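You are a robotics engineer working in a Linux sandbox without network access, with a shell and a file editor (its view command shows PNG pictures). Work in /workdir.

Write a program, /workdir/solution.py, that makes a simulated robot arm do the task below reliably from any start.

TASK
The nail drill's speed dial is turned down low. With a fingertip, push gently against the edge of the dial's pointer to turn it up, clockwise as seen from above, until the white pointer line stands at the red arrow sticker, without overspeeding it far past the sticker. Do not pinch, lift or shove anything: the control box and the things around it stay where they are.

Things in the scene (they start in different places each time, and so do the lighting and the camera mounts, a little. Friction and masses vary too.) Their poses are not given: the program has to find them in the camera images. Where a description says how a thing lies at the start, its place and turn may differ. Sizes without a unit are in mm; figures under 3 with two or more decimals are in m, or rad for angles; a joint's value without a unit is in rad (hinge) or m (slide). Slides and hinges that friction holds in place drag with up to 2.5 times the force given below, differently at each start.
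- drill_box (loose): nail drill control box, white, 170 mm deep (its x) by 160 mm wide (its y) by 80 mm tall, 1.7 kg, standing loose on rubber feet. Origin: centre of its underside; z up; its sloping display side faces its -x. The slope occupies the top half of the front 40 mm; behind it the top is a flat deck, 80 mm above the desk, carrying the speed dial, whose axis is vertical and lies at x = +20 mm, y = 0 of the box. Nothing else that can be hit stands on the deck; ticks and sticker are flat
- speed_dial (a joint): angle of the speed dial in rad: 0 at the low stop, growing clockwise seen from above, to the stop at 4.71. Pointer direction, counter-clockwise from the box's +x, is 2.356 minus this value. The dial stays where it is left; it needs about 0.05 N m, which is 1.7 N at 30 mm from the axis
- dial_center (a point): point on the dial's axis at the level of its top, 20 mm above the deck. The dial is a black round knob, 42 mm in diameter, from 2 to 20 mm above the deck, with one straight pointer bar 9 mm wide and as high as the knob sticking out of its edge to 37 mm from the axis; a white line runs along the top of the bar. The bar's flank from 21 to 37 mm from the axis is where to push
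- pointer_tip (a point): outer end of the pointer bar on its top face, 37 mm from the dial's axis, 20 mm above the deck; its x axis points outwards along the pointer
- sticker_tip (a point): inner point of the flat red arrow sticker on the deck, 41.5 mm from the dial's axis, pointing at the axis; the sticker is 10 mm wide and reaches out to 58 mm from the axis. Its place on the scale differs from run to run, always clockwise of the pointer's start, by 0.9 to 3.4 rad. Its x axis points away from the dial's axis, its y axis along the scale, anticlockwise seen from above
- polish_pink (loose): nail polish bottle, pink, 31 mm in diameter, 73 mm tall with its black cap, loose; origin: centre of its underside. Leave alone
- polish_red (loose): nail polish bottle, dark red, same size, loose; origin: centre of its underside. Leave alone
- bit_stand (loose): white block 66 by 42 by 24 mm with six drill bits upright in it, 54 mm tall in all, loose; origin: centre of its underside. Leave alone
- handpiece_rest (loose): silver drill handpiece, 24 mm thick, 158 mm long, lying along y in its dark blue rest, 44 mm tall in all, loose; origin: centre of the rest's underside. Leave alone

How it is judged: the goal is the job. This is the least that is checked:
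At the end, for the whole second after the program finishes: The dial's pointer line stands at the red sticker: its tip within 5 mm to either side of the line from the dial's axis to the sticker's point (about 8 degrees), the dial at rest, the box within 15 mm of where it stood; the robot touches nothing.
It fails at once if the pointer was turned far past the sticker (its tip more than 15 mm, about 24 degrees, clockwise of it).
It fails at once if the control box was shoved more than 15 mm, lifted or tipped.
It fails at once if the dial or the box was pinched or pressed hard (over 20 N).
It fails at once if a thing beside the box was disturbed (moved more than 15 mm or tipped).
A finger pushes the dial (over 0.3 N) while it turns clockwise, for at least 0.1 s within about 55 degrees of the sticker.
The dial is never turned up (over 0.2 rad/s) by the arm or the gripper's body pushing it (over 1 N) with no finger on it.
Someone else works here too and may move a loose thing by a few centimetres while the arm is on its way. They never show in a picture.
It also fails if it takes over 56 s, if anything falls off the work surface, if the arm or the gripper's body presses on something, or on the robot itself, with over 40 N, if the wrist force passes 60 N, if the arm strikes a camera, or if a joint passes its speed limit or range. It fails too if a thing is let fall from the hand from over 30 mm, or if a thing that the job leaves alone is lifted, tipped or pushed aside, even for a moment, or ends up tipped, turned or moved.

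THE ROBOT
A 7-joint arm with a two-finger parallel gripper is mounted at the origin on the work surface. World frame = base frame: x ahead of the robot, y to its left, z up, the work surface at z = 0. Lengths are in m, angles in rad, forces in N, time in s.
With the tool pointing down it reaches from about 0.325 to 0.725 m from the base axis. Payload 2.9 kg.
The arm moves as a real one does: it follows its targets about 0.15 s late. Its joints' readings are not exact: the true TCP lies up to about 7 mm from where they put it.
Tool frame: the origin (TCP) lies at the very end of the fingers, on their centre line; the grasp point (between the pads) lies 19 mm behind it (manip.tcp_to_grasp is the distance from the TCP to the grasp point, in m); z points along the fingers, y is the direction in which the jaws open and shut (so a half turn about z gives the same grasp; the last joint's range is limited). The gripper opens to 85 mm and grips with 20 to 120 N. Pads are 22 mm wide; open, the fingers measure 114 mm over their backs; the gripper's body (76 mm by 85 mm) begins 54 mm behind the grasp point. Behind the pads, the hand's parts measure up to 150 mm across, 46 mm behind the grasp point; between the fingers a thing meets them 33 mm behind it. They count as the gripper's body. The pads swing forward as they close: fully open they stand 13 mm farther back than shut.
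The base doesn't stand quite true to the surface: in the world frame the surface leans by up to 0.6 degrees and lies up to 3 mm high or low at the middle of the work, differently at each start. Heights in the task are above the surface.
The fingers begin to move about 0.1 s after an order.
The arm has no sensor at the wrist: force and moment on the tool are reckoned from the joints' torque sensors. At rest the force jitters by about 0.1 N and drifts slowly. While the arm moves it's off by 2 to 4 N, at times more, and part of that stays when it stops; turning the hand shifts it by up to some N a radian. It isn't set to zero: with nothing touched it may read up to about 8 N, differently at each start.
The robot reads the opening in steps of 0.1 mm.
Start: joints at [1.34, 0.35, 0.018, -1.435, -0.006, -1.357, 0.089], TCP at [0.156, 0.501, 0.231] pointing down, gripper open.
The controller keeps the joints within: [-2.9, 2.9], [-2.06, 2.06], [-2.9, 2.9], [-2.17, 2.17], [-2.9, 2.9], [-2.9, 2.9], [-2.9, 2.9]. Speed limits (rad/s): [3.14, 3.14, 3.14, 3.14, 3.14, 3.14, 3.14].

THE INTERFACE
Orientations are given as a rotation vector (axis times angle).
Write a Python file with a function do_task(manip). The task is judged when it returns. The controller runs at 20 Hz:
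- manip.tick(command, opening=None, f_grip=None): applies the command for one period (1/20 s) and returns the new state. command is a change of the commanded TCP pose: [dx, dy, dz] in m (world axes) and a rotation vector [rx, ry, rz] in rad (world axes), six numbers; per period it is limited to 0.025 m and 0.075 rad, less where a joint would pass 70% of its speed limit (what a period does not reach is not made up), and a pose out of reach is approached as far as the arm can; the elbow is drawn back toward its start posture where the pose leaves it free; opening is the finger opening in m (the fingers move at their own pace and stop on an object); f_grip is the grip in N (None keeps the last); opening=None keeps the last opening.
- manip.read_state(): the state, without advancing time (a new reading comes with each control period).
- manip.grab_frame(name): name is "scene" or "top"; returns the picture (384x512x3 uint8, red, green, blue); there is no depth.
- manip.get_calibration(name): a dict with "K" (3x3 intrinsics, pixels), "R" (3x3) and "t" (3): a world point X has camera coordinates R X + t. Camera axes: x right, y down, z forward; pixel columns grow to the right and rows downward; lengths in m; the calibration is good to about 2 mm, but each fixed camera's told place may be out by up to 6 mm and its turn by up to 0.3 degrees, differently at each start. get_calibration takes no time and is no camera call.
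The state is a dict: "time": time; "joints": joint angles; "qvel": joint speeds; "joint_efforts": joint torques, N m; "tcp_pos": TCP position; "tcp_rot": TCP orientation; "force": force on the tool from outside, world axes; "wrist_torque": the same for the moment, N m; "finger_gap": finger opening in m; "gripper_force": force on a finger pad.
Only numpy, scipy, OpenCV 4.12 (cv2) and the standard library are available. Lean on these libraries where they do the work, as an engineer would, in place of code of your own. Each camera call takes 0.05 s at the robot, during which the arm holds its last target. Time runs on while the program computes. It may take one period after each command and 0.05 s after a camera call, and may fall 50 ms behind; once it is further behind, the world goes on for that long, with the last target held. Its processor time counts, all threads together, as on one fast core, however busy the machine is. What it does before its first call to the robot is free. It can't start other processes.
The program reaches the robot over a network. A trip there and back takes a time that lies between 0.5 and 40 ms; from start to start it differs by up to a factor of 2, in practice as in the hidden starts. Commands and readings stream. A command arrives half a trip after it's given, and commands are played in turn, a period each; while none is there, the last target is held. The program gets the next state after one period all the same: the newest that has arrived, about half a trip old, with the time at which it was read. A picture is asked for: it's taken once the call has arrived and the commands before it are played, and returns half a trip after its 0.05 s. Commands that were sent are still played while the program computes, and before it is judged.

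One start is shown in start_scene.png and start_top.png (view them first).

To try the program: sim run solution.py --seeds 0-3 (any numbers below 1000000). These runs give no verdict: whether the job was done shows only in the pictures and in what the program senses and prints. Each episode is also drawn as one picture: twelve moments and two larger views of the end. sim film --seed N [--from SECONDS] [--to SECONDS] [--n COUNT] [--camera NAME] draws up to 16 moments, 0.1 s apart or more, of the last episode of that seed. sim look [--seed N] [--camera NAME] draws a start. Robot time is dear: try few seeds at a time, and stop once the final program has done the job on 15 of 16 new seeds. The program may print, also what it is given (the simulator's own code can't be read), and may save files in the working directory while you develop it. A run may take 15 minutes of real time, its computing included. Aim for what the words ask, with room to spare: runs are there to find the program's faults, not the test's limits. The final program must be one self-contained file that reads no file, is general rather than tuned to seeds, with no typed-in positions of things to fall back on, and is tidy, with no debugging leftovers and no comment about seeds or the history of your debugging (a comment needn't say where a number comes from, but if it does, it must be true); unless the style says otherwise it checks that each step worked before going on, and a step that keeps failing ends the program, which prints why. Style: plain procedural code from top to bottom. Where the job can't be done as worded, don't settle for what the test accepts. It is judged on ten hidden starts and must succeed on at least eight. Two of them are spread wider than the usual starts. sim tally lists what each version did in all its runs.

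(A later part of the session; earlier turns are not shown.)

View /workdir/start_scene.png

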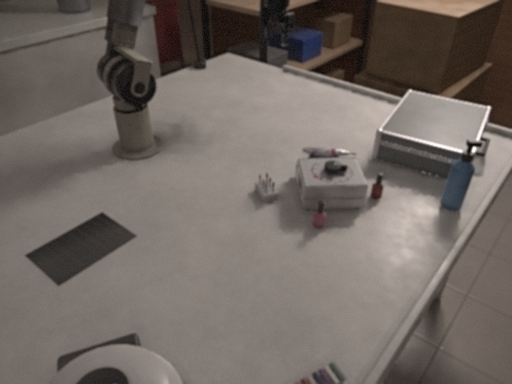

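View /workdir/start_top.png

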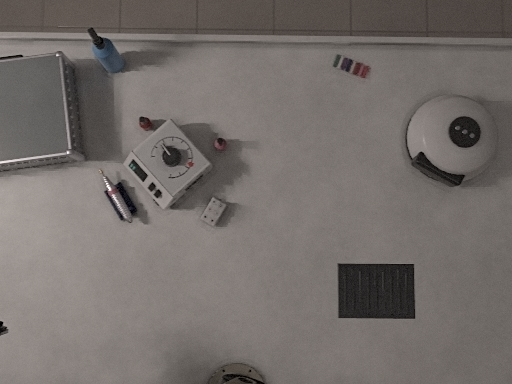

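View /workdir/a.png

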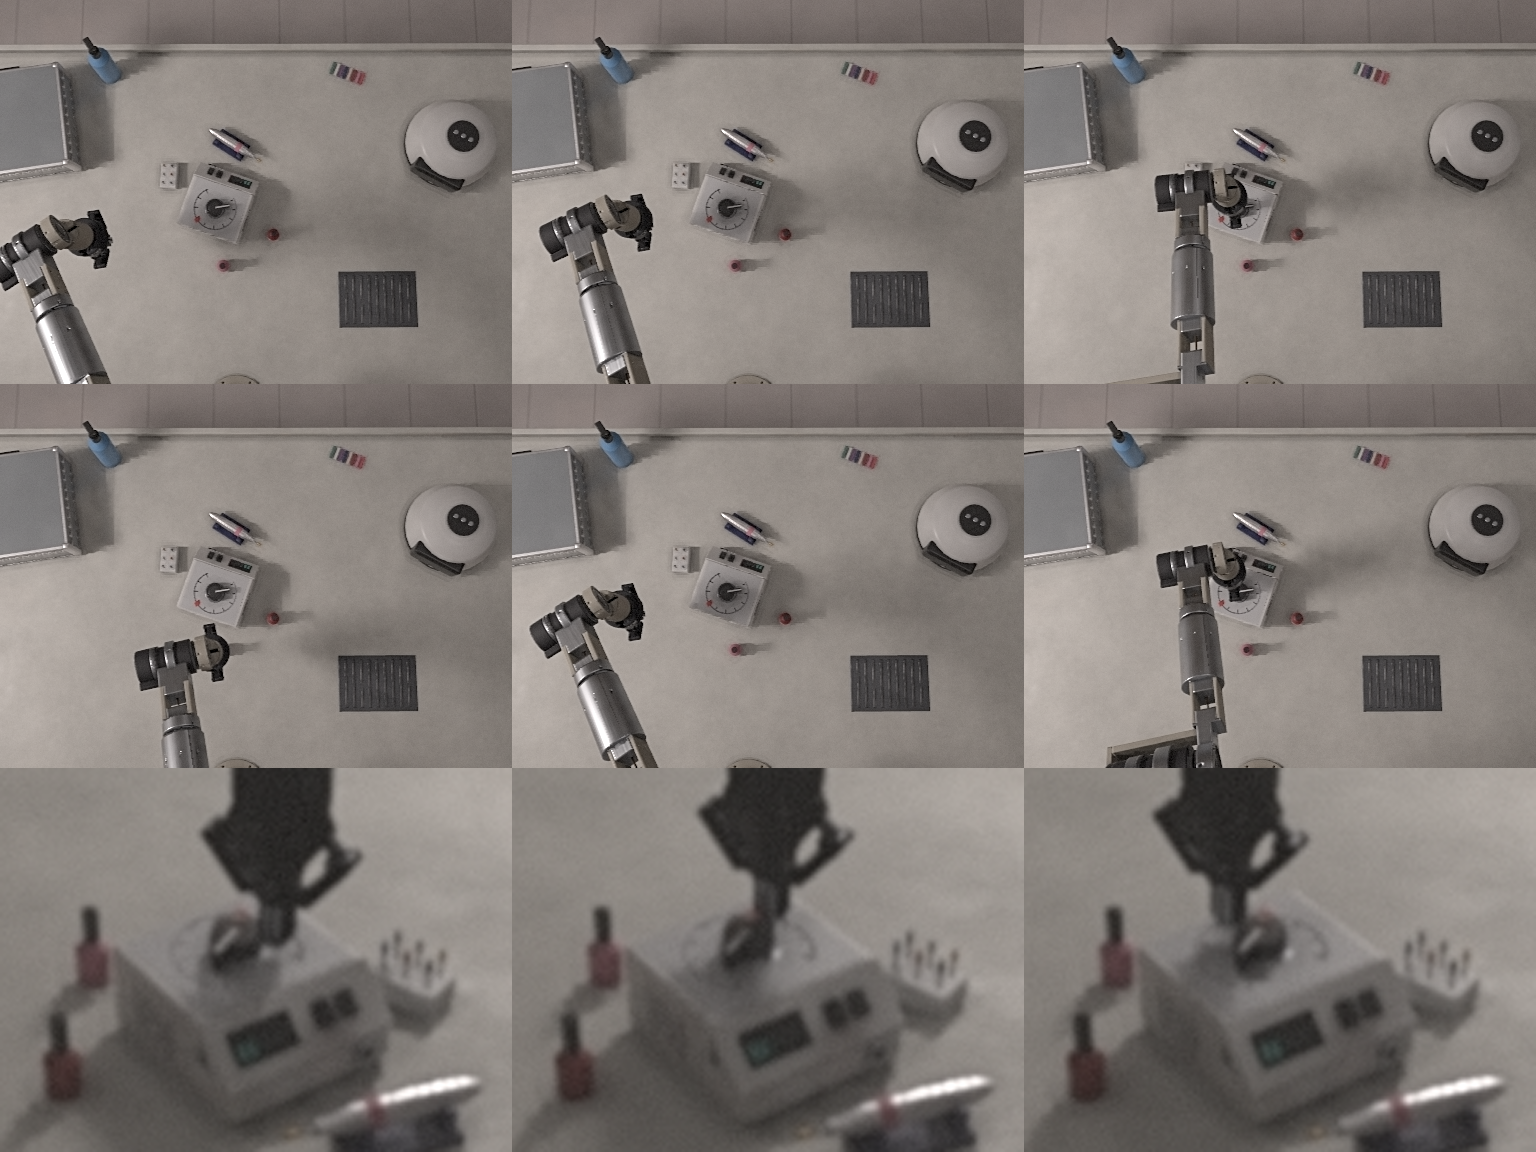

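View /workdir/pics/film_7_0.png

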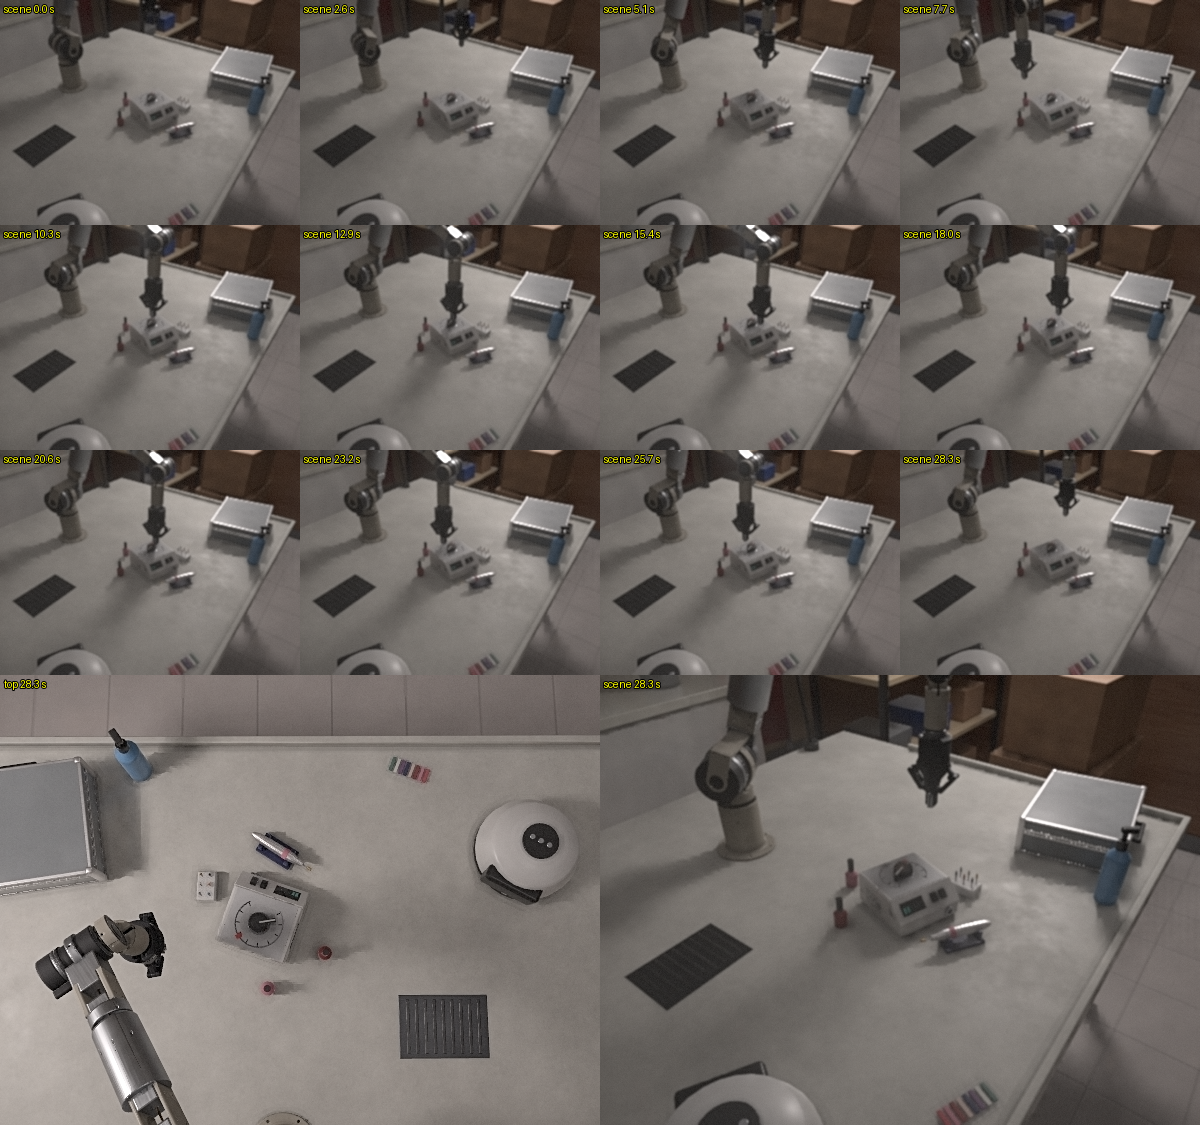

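```bash
cd /workdir; cat > kin.py <<'E'
import pickle,glob,numpy as np
from scipy.spatial.transform import Rotation as Rot
from scipy.optimize import least_squares
np.set_printoptions(precision=3,suppress=True,linewidth=200)
Q=[];P=[];R=[]
for f in sorted(glob.glob('data/q*.pkl')):
    L,F,c,cs,ce,a=pickle.load(open(f,'rb'))
    C=np.array([l[1][:3] for l in L]);M=np.array([l[2]['tcp_pos'] for l in L])
    C2=C-C[0]*0-L[0][2]['tcp_pos']+np.array([.15605,.50126,.2314])
    print(f)
    for t,_,_ in F[1:6]:
        i=[l[2]['time'] for l in L].index(t); print(round(t,2),(M[i]-C2[i])*1e3,(M[i-2]-C2[i-2])*1e3,L[i][2]['joints'],L[i][2]['finger_gap'],Rot.from_rotvec(L[i][2]['tcp_rot']).as_matrix()[:,2])
    print('padforce in free moves',max(l[2]['gripper_force'] for l in L[:150]))
    for l in L[::3]: Q.append(l[2]['joints']);P.append(l[2]['tcp_pos']);R.append(l[2]['tcp_rot'])
E
python3 kin.py
cat > probe3.py <<'E'
import numpy as np
def do_task(manip):
    s=manip.read_state(); p=np.array([.156,.501,.231])
    def go(q,n):
        d=(np.array(q)-p)/n
        for i in range(n): s=manip.tick([*d,0,0,0],opening=0)
        for i in range(8): s=manip.tick([0]*6)
        p[:]=q; print(q,s['tcp_pos'].round(4),s['joints'].round(2),s['tcp_rot'].round(3))
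    go([.45,.1,.2],40); go([.55,-.2,.2],30)
    for r in (.70,.74,.77,.80,.83): go([r*np.cos(.45),-r*np.sin(.45),.11],20)
    for r in (.6,.36,.32,.28): go([r*np.cos(.45),-r*np.sin(.45),.14],25)
E
sim run probe3.py --seeds 1
```

```text
data/q4912.pkl
3.93 [ 0.587 -0.185 -0.522] [ 0.165 -1.135  0.185] [ 0.941  0.407 -0.332 -1.558  0.14  -1.201  2.003] 0.0 [-0.001  0.    -1.   ]
4.78 [-0.482  2.694  2.515] [ 0.218 -0.024  5.218] [ 0.763  0.406 -0.283 -1.597  0.124 -1.151  1.868] 0.0 [ 0.003  0.004 -1.   ]
6.13 [-1.264 -1.498 -0.589] [-1.86  -2.227  0.055] [ 0.376  0.425 -0.24  -1.644  0.111 -1.088  1.525] 0.0 [-0.002  0.    -1.   ]
7.33 [1.386 2.016 0.092] [3.994 3.379 0.189] [ 0.499  0.074 -0.263 -2.033  0.023 -1.038  1.637] 0.0 [-0.001  0.    -1.   ]
8.93 [-0.963  0.513 -0.129] [-1.712 -0.853 -0.287] [ 0.643  0.354 -0.057 -1.648  0.022 -1.138  1.996] 0.0 [ 0.001  0.001 -1.   ]
padforce in free moves 0.0
data/q6037.pkl
2.12 [-0.525  0.198  0.117] [-0.737 -0.646  0.263] [ 0.809  0.622 -0.04  -1.187  0.025 -1.333 -0.125] 0.0 [-0.001  0.001 -1.   ]
3.0 [0.103 0.383 1.123] [ 2.582 -5.769  3.495] [ 0.648  0.633 -0.021 -1.216  0.015 -1.292 -0.266] 0.0 [-0.001  0.001 -1.   ]
4.53 [-0.837 -0.382  0.025] [-1.618 -0.815  0.223] [ 0.291  0.651 -0.008 -1.256  0.006 -1.235 -0.611] 0.0 [-0.001  0.    -1.   ]
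5.71 [ 1.718  2.448 -0.565] [ 4.531  3.836 -0.652] [ 0.372  0.329 -0.073 -1.723  0.024 -1.093 -0.611] 0.0 [-0.001 -0.003 -1.   ]
7.48 [-0.687  0.256  0.35 ] [-1.587 -0.12   0.477] [ 0.633  0.61   0.09  -1.25  -0.052 -1.282 -0.173] 0.0 [ 0.001  0.002 -1.   ]
padforce in free moves 0.0
data/q6120.pkl
2.88 [-0.296 -0.258  0.003] [-0.708 -1.075  0.714] [ 0.616  0.645 -0.212 -1.177  0.132 -1.333  0.948] 0.0 [-0.     0.001 -1.   ]
3.76 [-0.254  2.487  0.75 ] [ 0.574 -2.376  3.579] [ 0.437  0.644 -0.15  -1.218  0.095 -1.286  0.822] 0.0 [ 0.     0.002 -1.   ]
5.3 [-1.009 -0.62   0.83 ] [-1.965 -1.295  1.71 ] [ 0.045  0.645 -0.082 -1.273  0.053 -1.226  0.494] 0.0 [-0.     0.001 -1.   ]
6.48 [ 2.354  2.434 -0.68 ] [ 5.472  2.719 -0.808] [ 0.128  0.322 -0.129 -1.737  0.046 -1.087  0.511] 0.0 [-0.002  0.    -1.   ]
8.27 [-0.468  0.404  0.424] [-1.307 -0.016  0.592] [ 0.363  0.597  0.058 -1.272 -0.034 -1.271  0.953] 0.0 [ 0.002  0.001 -1.   ]
padforce in free moves 0.0
seed 1: ran (19.21 s)
  peaks (forces smoothed over 0.04 s; joint_speed as a share of its limit): {'wrist_N': 3.06, 'joint_speed': 0.69}
  printed:
    [0.45, 0.1, 0.2] [0.4487 0.1052 0.2015] [ 0.54  0.28 -0.26 -1.63  0.08 -1.24 -1.02] [-2.518 -1.878 -0.005]
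    [0.55, -0.2, 0.2] [ 0.5518 -0.1947  0.1999] [-0.18  0.54 -0.14 -1.25  0.08 -1.36 -1.59] [-2.521 -1.872 -0.003]
    [np.float64(0.6303129716468738), np.float64(-0.3044758738778611), 0.11] [ 0.6302 -0.3054  0.1106] [-0.4   0.86  0.02 -0.93 -0.02 -1.36 -1.65] [2.53e+00 1.86e+00 2.00e-03]
    [np.float64(0.6663308557409809), np.float64(-0.3218744952423104), 0.11] [ 0.6658 -0.3227  0.1103] [-0.43  0.97  0.12 -0.71 -0.1  -1.47 -1.62] [ 2.532  1.86  -0.   ]
    [np.float64(0.6933442688115612), np.float64(-0.3349234612656473), 0.11] [ 0.6935 -0.3344  0.1104] [-0.44  1.09  0.21 -0.46 -0.19 -1.6  -1.62] [2.53  1.863 0.   ]
    [np.float64(0.7203576818821416), np.float64(-0.3479724272889842), 0.11] [ 0.7122 -0.35    0.1022] [-0.59  1.23  1.28 -0.29 -1.19 -1.83 -1.56] [-2.531 -1.844  0.011]
    [np.float64(0.7473710949527218), np.float64(-0.3610213933123211), 0.11] [ 0.721  -0.3492  0.0996] [-0.62  1.28  1.66 -0.29 -1.57 -1.87 -1.58] [2.528 1.857 0.007]
    [np.float64(0.5402682614116061), np.float64(-0.2609793204667381), 0.14] [ 0.53   -0.2538  0.1254] [ 0.05  1.45  1.    1.14 -1.44 -2.14 -2.36] [-2.523 -1.868 -0.004]
    [np.float64(0.32416095684696367), np.float64(-0.15658759228004288), 0.14] [ 0.3139 -0.1534  0.1268] [ 0.37  1.39  0.99  1.85 -1.94 -2.06 -2.89] [2.531 1.848 0.007]
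    [np.float64(0.2881430727528566), np.float64(-0.13918897091559368), 0.14] [ 0.2782 -0.1359  0.1279] [ 0.49  1.23  1.06  1.94 -2.09 -1.88 -2.89] [2.529 1.854 0.008]
    [np.float64(0.25212518865874955), np.float64(-0.12179034955114448), 0.14] [ 0.2423 -0.1183  0.1275] [ 0.59  1.13  1.07  2.04 -2.2  -1.77 -2.89] [2.529 1.855 0.008]
seed 1 drawn, picture: /workdir/pics/film_8_1.png
1 run
```

```bash
cd /workdir; cat > solution.py <<'E'
"""Turn the nail drill's speed dial up to the red sticker with the shut fingertips.

The top camera tells where the dial is and how far it has to turn. Camera and arm
can disagree by as much as the pointer is long, so the knob is then located by light
touches. The fingertip pushes the pointer's flank round the knob, the arm steps
aside, and the camera checks the result; this repeats until the pointer is right.

A hand pose is [x, y, z, yaw] with the tool pointing down. Angles run anticlockwise
seen from above, so turning the dial up lowers the pointer's angle.
"""
import cv2
import numpy as np
from scipy.optimize import least_squares
from scipy.spatial.transform import Rotation

# The dial (m)
DECK_Z = 0.080
KNOB_Z = 0.100
KNOB_R = 0.021
BAR_HALF = 0.0045
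SCALE_R = 0.052          # radius of the scale arc printed on the deck

# The robot
PERIOD = 0.05
START_TCP = (0.156, 0.501, 0.231)
TIP_HALF_X = 0.011       # half sizes of the shut fingertips, across the pads
TIP_HALF_Y = 0.013       # and over the fingers' backs
WRIST_RANGE = 2.8        # usable part of the last joint's range
MAX_REACH = 0.78

# The job
HOVER_Z = KNOB_Z + 0.022
LOOKOUT_Z = 0.150
DEPTH = 0.012            # how far below the knob's top the fingertips work
PUSH_R = 0.0375          # fingertips' centre along the pointer while pushing
SEARCH = 0.022           # largest expected disagreement of camera and arm
RUN_UP = 0.28            # angle behind the pointer at which a stroke starts
TOUCH_SPEED = 0.012
PAD_TOUCH = 0.15         # pad force that counts as a touch (N)
PAD_JAM = 4.5            # pad force that the dial's drag cannot explain (N)
TOLERANCE = np.radians(3.0)
TIME_LIMIT = 54.0


class StepFailed(Exception):
    """A step did not work out; the message says why."""


def unit(angle):
    return np.stack([np.cos(angle), np.sin(angle)], -1)


def wrap(angle):
    return (angle + np.pi) % (2 * np.pi) - np.pi


def bearing(xy):
    return np.arctan2(xy[1], xy[0])


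# ---------------------------------------------------------------- seeing

def sample(image, calib, xy, z):
    """Image values at a grid of points xy on the level plane at height z."""
    world = np.dstack([xy, np.full(xy.shape[:2], z)])
    pixel = (world @ calib["R"].T + calib["t"]) @ calib["K"].T
    pixel = (pixel[..., :2] / pixel[..., 2:]).astype(np.float32)
    return cv2.remap(image, pixel, None, cv2.INTER_CUBIC, borderMode=cv2.BORDER_REPLICATE)


def rays(centre, angles, radii):
    """Points around centre: a row per angle, a column per radius."""
    return centre + unit(angles)[:, None] * radii[:, None]


def knob_candidates(grey, calib):
    """Places that look like a dark disc on a bright deck, best first."""
    step, half = 0.003, 14
    grid = np.dstack(np.meshgrid(np.arange(0.2, 0.9, step), np.arange(-0.55, 0.55, step)))
    radius = step * np.hypot(*np.mgrid[-half:half + 1, -half:half + 1])
    disc = np.clip((radius - KNOB_R) / step + 0.5, 0, 1).astype(np.float32)
    score = cv2.matchTemplate(sample(grey, calib, grid, KNOB_Z), disc, cv2.TM_CCOEFF_NORMED)
    is_peak = (score == cv2.dilate(score, np.ones((15, 15)))) & (score > 0.35)
    places = grid[half:-half, half:-half][is_peak]
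    return places[np.argsort(-score[is_peak])][:12]


def fit_scale(grey, calib, centre):
    """Centre of the printed scale arc, and the share of a full circle seen of it."""
    angles = np.radians(np.arange(0, 360, 3))
    for band in (0.010, 0.004):
        radii = SCALE_R + np.arange(-band, band, 0.0002)
        inner, middle, outer = (sample(grey, calib, rays(centre, angles, radii + shift), DECK_Z)
                                for shift in (-0.003, 0, 0.003))
        darkness = (inner + outer - 2 * middle) / (inner + outer + 1)
        seen = darkness.max(1) > 0.08
        if seen.sum() < 20:
            return centre, 0.0
        points = (centre + unit(angles) * radii[darkness.argmax(1), None])[seen]
        fit = least_squares(lambda p: np.linalg.norm(points - p[:2], axis=1) - p[2],
                            [*centre, SCALE_R], loss="cauchy", f_scale=0.0005, x_scale=0.001)
        centre = fit.x[:2]
    return centre, np.sum(np.abs(fit.fun) < 0.001) / len(angles)


def peak_angle(angles, score):
    """Centroid of the upper half of the highest peak of score."""
    offset = wrap(angles - angles[score.argmax()])
    weight = np.clip(score - score.max() / 2, 0, None) * (np.abs(offset) < 0.25)
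    return angles[score.argmax()] + np.average(offset, weights=weight)


def find_dial(image, calib):
    """The dial's centre, its pointer's angle and the clockwise turn left; None if unseen."""
    grey = image.mean(2)
    red = (image[..., 0] - image[..., 1:].mean(2)) / (grey + 10)
    angles = np.radians(np.arange(360))
    for guess in knob_candidates(grey, calib):
        centre, share = fit_scale(grey, calib, guess)
        if share < 0.35:
            continue
        redness = sample(red, calib, rays(centre, angles, np.arange(0.046, 0.057, 0.001)), DECK_Z).mean(1)
        redness -= np.median(redness)
        along = rays(centre, angles, np.arange(0.008, 0.033, 0.001))
        across = 0.0033 * unit(angles + np.pi / 2)[:, None]
        left, middle, right = (sample(grey, calib, along + side * across, KNOB_Z).mean(1)
                               for side in (1, 0, -1))
        whiteness = (2 * middle - left - right) / (2 * middle + left + right + 1)
        if redness.max() > 0.15 and whiteness.max() > 0.1:
            pointer, sticker = peak_angle(angles, whiteness), peak_angle(angles, redness)
            # The turn left lies between a small overshoot and more than half a turn.
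            turn = wrap(pointer - sticker - np.pi / 2) + np.pi / 2
            return {"centre": centre, "pointer": pointer, "turn": turn}
    return None


def look(manip):
    """Find the dial in the mean of two pictures from above."""
    image = np.mean([manip.grab_frame("top") for _ in range(2)], axis=0, dtype=np.float32)
    return find_dial(image, manip.get_calibration("top"))


# ---------------------------------------------------------------- moving

def step(arm, pose):
    """Command a hand pose for one period, fingers shut."""
    change = pose - arm["pose"]
    arm["state"] = arm["manip"].tick([*change[:3], 0, 0, change[3]], opening=0.0, f_grip=40)
    arm["pose"] = np.array(pose)


def wait(arm, seconds):
    for _ in range(round(seconds / PERIOD)):
        step(arm, arm["pose"])


def move(arm, xy=None, z=None, yaw=None, speed=0.25):
    """Move smoothly in a straight line; what is not given stays as it is."""
    start = arm["pose"]
    goal = np.array([*(start[:2] if xy is None else xy),
                     start[2] if z is None else z,
                     start[3] if yaw is None else yaw])
    seconds = max(np.linalg.norm((goal - start)[:3]) / speed, abs(goal[3] - start[3]) / 0.9, 0.25)
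    count = int(np.ceil(seconds / PERIOD))
    for share in (1 - np.cos(np.pi * np.arange(1, count + 1) / count)) / 2:
        step(arm, start + share * (goal - start))


def creep(arm, xy, z, speed=TOUCH_SPEED):
    """Move slowly towards a point. On a touch, back off and return where it happened."""
    start = arm["pose"]
    way = np.array([*xy, z, start[3]]) - start
    length = np.linalg.norm(way)
    direction = way / length
    free_force = arm["state"]["force"]
    # The run goes on for a moment at the end, while the arm catches up.
    for travelled in np.arange(0, length + 0.2 * speed, speed * PERIOD):
        step(arm, start + direction * min(travelled, length))
        state = arm["state"]
        resistance = (free_force - state["force"]) @ direction[:3]
        if state["gripper_force"] > PAD_TOUCH or resistance > 7.0:
            step(arm, arm["pose"] - direction * 0.006)
            return state["tcp_pos"]
    return None


def lower_beside_knob(arm, xy, top):
    """Bring the fingertips from above down to their working height at xy."""
    move(arm, xy, top + 0.010, speed=0.1)
    move(arm, z=top + 0.005)
    if creep(arm, xy, top - DEPTH, speed=0.016) is not None:
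        raise StepFailed("the fingertips met something on their way down")


def step_aside(arm, centre, yaw=None, extra=0.0):
    """Go to the left of the dial, out of the top camera's line of sight."""
    if arm["pose"][2] < HOVER_Z:
        move(arm, z=HOVER_Z + 0.005, speed=0.08)
    calib = arm["manip"].get_calibration("top")
    camera = -calib["R"].T @ calib["t"]
    distance = 0.17 + extra + 0.45 * max(0.0, camera[1] - centre[1])
    radius = np.clip(np.linalg.norm(centre), 0.42, 0.58)
    move(arm, radius * unit(bearing(centre) + distance / radius), LOOKOUT_Z, yaw)
    wait(arm, 0.2)


def choose_yaw(arm, dial):
    """Hand yaw along the pointer that leaves the last joint most room to follow the turn."""
    yaw = arm["pose"][3]
    options = yaw + wrap(dial["pointer"] - yaw) + np.pi * np.arange(-2, 3)
    swing = bearing(dial["centre"]) - bearing(arm["pose"])
    first = arm["state"]["joints"][6] + swing - (options - yaw)
    room = WRIST_RANGE - 0.15
    misfit = np.abs(first - np.sign(dial["turn"]) * RUN_UP) > room
    overrun = np.clip(np.abs(first + dial["turn"]) - room, 0, None)
    return options[np.argmin(1000 * misfit + 30 * overrun + np.abs(options - yaw))]


# ---------------------------------------------------------------- the job

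def touch_knob_side(arm, centre, outward, half_size):
    """Touch the knob from the direction outward; return centre, corrected along it."""
    reach = KNOB_R + half_size
    contact = creep(arm, centre + outward * (reach - SEARCH), arm["pose"][2])
    if contact is None:
        raise StepFailed("the knob's side was not where it was seen")
    return centre + outward * ((contact[:2] - centre) @ outward - reach)


def feel_knob(arm, dial, yaw):
    """Locate the centre of the knob's top as the arm reckons it, by touching top and sides.

    Leaves the fingertips beside the knob, on the anticlockwise side of the pointer.
    """
    centre = dial["centre"]
    ahead, left = unit(dial["pointer"]), unit(dial["pointer"] + np.pi / 2)
    back_reach, side_reach = KNOB_R + TIP_HALF_X, KNOB_R + TIP_HALF_Y

    move(arm, centre, HOVER_Z, yaw)
    wait(arm, 0.15)
    contact = creep(arm, centre, KNOB_Z - 0.013)
    if contact is None:
        raise StepFailed("the knob's top was not where it was seen")
    top = contact[2]
    move(arm, z=top + 0.010)

    lower_beside_knob(arm, centre - ahead * (back_reach + SEARCH), top)
    margin = SEARCH
    for _ in range(2):
        centre = touch_knob_side(arm, centre, -ahead, TIP_HALF_X)
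        corner = centre - ahead * (back_reach + 0.009) + left * (side_reach + margin)
        move(arm, centre - ahead * (back_reach + 0.009))
        move(arm, corner, speed=0.08)
        move(arm, centre + left * (side_reach + margin), speed=0.08)
        before, centre = centre, touch_knob_side(arm, centre, left, TIP_HALF_Y)
        if np.linalg.norm(centre - before) < 0.016:
            return np.array([*centre, top])
        # The knob was met with a corner of the fingertips: go round and touch it squarely.
        margin = 0.009
        move(arm, centre + left * (side_reach + margin))
        move(arm, centre - ahead * (back_reach + margin) + left * (side_reach + margin), speed=0.08)
        move(arm, centre - ahead * (back_reach + margin), speed=0.08)
    raise StepFailed("the touches on the knob do not agree")


def pushing_place(knob, angle, sense):
    """Where the fingertips lie flat against a pointer at angle (sense +1: to turn it up)."""
    return knob[:2] + PUSH_R * unit(angle) + sense * (BAR_HALF + TIP_HALF_Y) * unit(angle + np.pi / 2)


def push_pointer(arm, knob, dial, yaw):
    """Push the pointer round by the turn that is left, counted from the first touch."""
    pointer, sense, turn = dial["pointer"], np.sign(dial["turn"]), abs(dial["turn"])

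    def go(progress):
        angle = pointer - sense * progress
        step(arm, np.array([*pushing_place(knob, angle, sense), knob[2] - DEPTH, yaw - sense * progress]))

    def measured(progress):
        """The progress that the hand has really made."""
        offset = arm["state"]["tcp_pos"][:2] - knob[:2]
        angle = bearing(offset) - sense * np.arcsin((BAR_HALF + TIP_HALF_Y) / np.linalg.norm(offset))
        return progress + wrap(sense * (pointer - angle) - progress)

    progress, rate, goal, last_touch, problem = -RUN_UP, 0.3, None, 0.0, None
    while problem is None:
        progress += rate * PERIOD
        go(progress)
        state, reached = arm["state"], measured(progress)
        if state["gripper_force"] > PAD_TOUCH:
            last_touch = reached
            if goal is None:
                goal = reached + turn
        if goal is None:
            if reached > RUN_UP:
                problem = "the pointer was not where it was seen"
        elif reached > goal - 0.01 or sense * state["joints"][6] > WRIST_RANGE:
            break
        elif state["gripper_force"] > PAD_JAM or progress - reached > 0.4:
            problem = "the dial resists too much"
        elif reached - last_touch > 0.3:
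            problem = "the fingertips lost the pointer"
        elif state["time"] > TIME_LIMIT - 3.0:
            problem = "time is running out"
        else:
            rate = min(rate + 0.03, np.clip(1.3 * (goal - reached), 0.08, 0.6))

    for back in np.linspace(0.08, RUN_UP, 6):
        go(progress - back)
    wait(arm, 0.15)
    if problem:
        raise StepFailed(problem)


def make_stroke(arm, dial, felt):
    """Bring the fingertips behind the pointer and push; feel for the knob first if need be."""
    yaw, sense = choose_yaw(arm, dial), np.sign(dial["turn"])
    if not felt or np.linalg.norm(dial["centre"] - felt["seen_at"]) > 0.003:
        felt.clear()
        felt.update(knob=feel_knob(arm, dial, yaw), seen_at=dial["centre"])
        if sense < 0:
            move(arm, z=HOVER_Z, speed=0.08)
    knob = felt["knob"]
    start = pushing_place(knob, dial["pointer"] + sense * RUN_UP, sense)
    if arm["pose"][2] < knob[2]:
        move(arm, knob[:2] + (KNOB_R + TIP_HALF_Y + 0.008) * unit(dial["pointer"] + np.pi / 2))
        move(arm, arm["pose"][:2] + 0.018 * unit(dial["pointer"]))
        move(arm, start, yaw=yaw + RUN_UP, speed=0.04)
    else:
        move(arm, start, HOVER_Z, yaw + sense * RUN_UP)
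        lower_beside_knob(arm, start, knob[2])
    push_pointer(arm, knob, dial, yaw)


def do_task(manip):
    state = manip.read_state()
    start_yaw = bearing(Rotation.from_rotvec(state["tcp_rot"]).apply([1, 0, 0]))
    arm = {"manip": manip, "state": state, "pose": np.array([*START_TCP, start_yaw])}

    dial = look(manip) or look(manip)
    if dial is None:
        print("Stopped: the dial is not to be seen.")
        return
    step_aside(arm, dial["centre"], choose_yaw(arm, dial))

    felt, failures = {}, 0
    while True:
        # Look afresh before every stroke: the box may have been moved meanwhile.
        centre, dial = dial["centre"], look(manip)
        if dial is None:
            step_aside(arm, centre, extra=0.1)
            dial = look(manip)
        if dial is None:
            print("Stopped: the dial is no longer to be seen.")
            return
        now = arm["state"]["time"]
        print(f"{now:.1f} s: {np.degrees(dial['turn']):.1f} degrees left to turn")
        if abs(dial["turn"]) < TOLERANCE:
            print("Done: the pointer stands at the sticker.")
            return
        if np.linalg.norm(dial["centre"]) + KNOB_R + TIP_HALF_Y + SEARCH > MAX_REACH:
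            print("Stopped: the dial is out of reach.")
            return
        if now > TIME_LIMIT - (9.0 if felt else 20.0):
            print("Stopped: no time for another stroke.")
            return

        try:
            make_stroke(arm, dial, felt)
        except StepFailed as reason:
            print(f"Stroke broken off: {reason}.")
            felt.clear()
            failures += 1
        step_aside(arm, dial["centre"])
        if failures == 3:
            print("Stopped: three strokes failed.")
            return
E
cat > wrap_tail.py <<'E'

import pickle as _pk, os as _os
_do=do_task
_fk=feel_knob
_fd=find_dial
_LOG={'s':[],'f':[],'knob':[],'d':[]}
def feel_knob(arm,dial,yaw):
    k=_fk(arm,dial,yaw); print('felt',round(arm['state']['time'],1),((k-[*dial['centre'],.1])*1e3).round(1)); _LOG['knob'].append(k); return k
def find_dial(im,c):
    d=_fd(im,c); _LOG['f'].append((im.astype(np.uint8),c)); _LOG['d'].append(d)
    if d: print('   seen',d['centre'].round(4),round(d['pointer'],3))
    return d
_st=step
def step(arm,pose):
    import sys
    _st(arm,pose); _LOG['s'].append((sys._getframe(1).f_code.co_name,arm['pose'].copy(),arm['state']))
def do_task(manip):
    try: _do(manip)
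    finally:
        n='data/r%04d.pkl'%int(_LOG['d'][0]['centre'][0]*1e4); print(n); _pk.dump(_LOG,open(n,'wb'))
E
cat solution.py wrap_tail.py > dev.py; sim run dev.py --seeds 0-3
```

```text
seed 0: ran (29.99 s)
  peaks (forces smoothed over 0.04 s; joint_speed as a share of its limit): {'wrist_N': 9.23, 'joint_speed': 0.4}
  printed:
       seen [0.4912 0.0523] 4.865
       seen [0.4912 0.0523] 4.867
    2.0 s: 158.0 degrees left to turn
    felt 13.7 [-2.5 -5.9  3.9]
       seen [0.4912 0.0523] 2.042
    22.8 s: -3.9 degrees left to turn
       seen [0.4912 0.0523] 2.111
    28.5 s: -0.1 degrees left to turn
    Done: the pointer stands at the sticker.
    data/r4912.pkl
seed 1: ran (32.02 s)
  peaks (forces smoothed over 0.04 s; joint_speed as a share of its limit): {'wrist_N': 9.58, 'joint_speed': 0.29}
  printed:
       seen [0.6037 0.1356] 0.903
       seen [0.6037 0.1356] 0.902
    2.0 s: 130.2 degrees left to turn
    felt 14.2 [  9.5 -12.1   0.2]
       seen [0.6037 0.1356] 5.044
    23.4 s: 7.5 degrees left to turn
       seen [0.6037 0.1356] 4.911
    30.6 s: -0.0 degrees left to turn
    Done: the pointer stands at the sticker.
    data/r6037.pkl
seed 2: ran (33.24 s, 0.05 s of it while the program computed)
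  peaks (forces smoothed over 0.04 s; joint_speed as a share of its limit): {'wrist_N': 5.73, 'joint_speed': 0.45}
  printed:
       seen [ 0.6119 -0.0452] 2.609
       seen [ 0.6119 -0.0453] 2.611
    2.6 s: 161.8 degrees left to turn
    felt 13.4 [-6.2 -6.5  0.4]
       seen [ 0.6119 -0.0453] 0.299
    21.4 s: 29.2 degrees left to turn
       seen [ 0.612  -0.0452] 6.055
    31.8 s: -1.5 degrees left to turn
    Done: the pointer stands at the sticker.
    data/r6119.pkl
seed 3: ran (28.07 s)
  peaks (forces smoothed over 0.04 s; joint_speed as a share of its limit): {'wrist_N': 9.49, 'joint_speed': 0.28}
  printed:
       seen [ 0.4902 -0.0769] 3.103
       seen [ 0.4902 -0.0769] 3.104
    2.4 s: 78.7 degrees left to turn
    felt 13.9 [ 0.7 -1.  -2.1]
       seen [ 0.4902 -0.0768] 1.799
    20.5 s: 4.0 degrees left to turn
       seen [ 0.4902 -0.0769] 1.708
    26.6 s: -1.1 degrees left to turn
    Done: the pointer stands at the sticker.
    data/r4902.pkl
seed 0 drawn, picture: /workdir/pics/film_12_0.png
seed 1 drawn, picture: /workdir/pics/film_12_1.png
seed 2 drawn, picture: /workdir/pics/film_12_2.png
seed 3 drawn, picture: /workdir/pics/film_12_3.png
4 run
```

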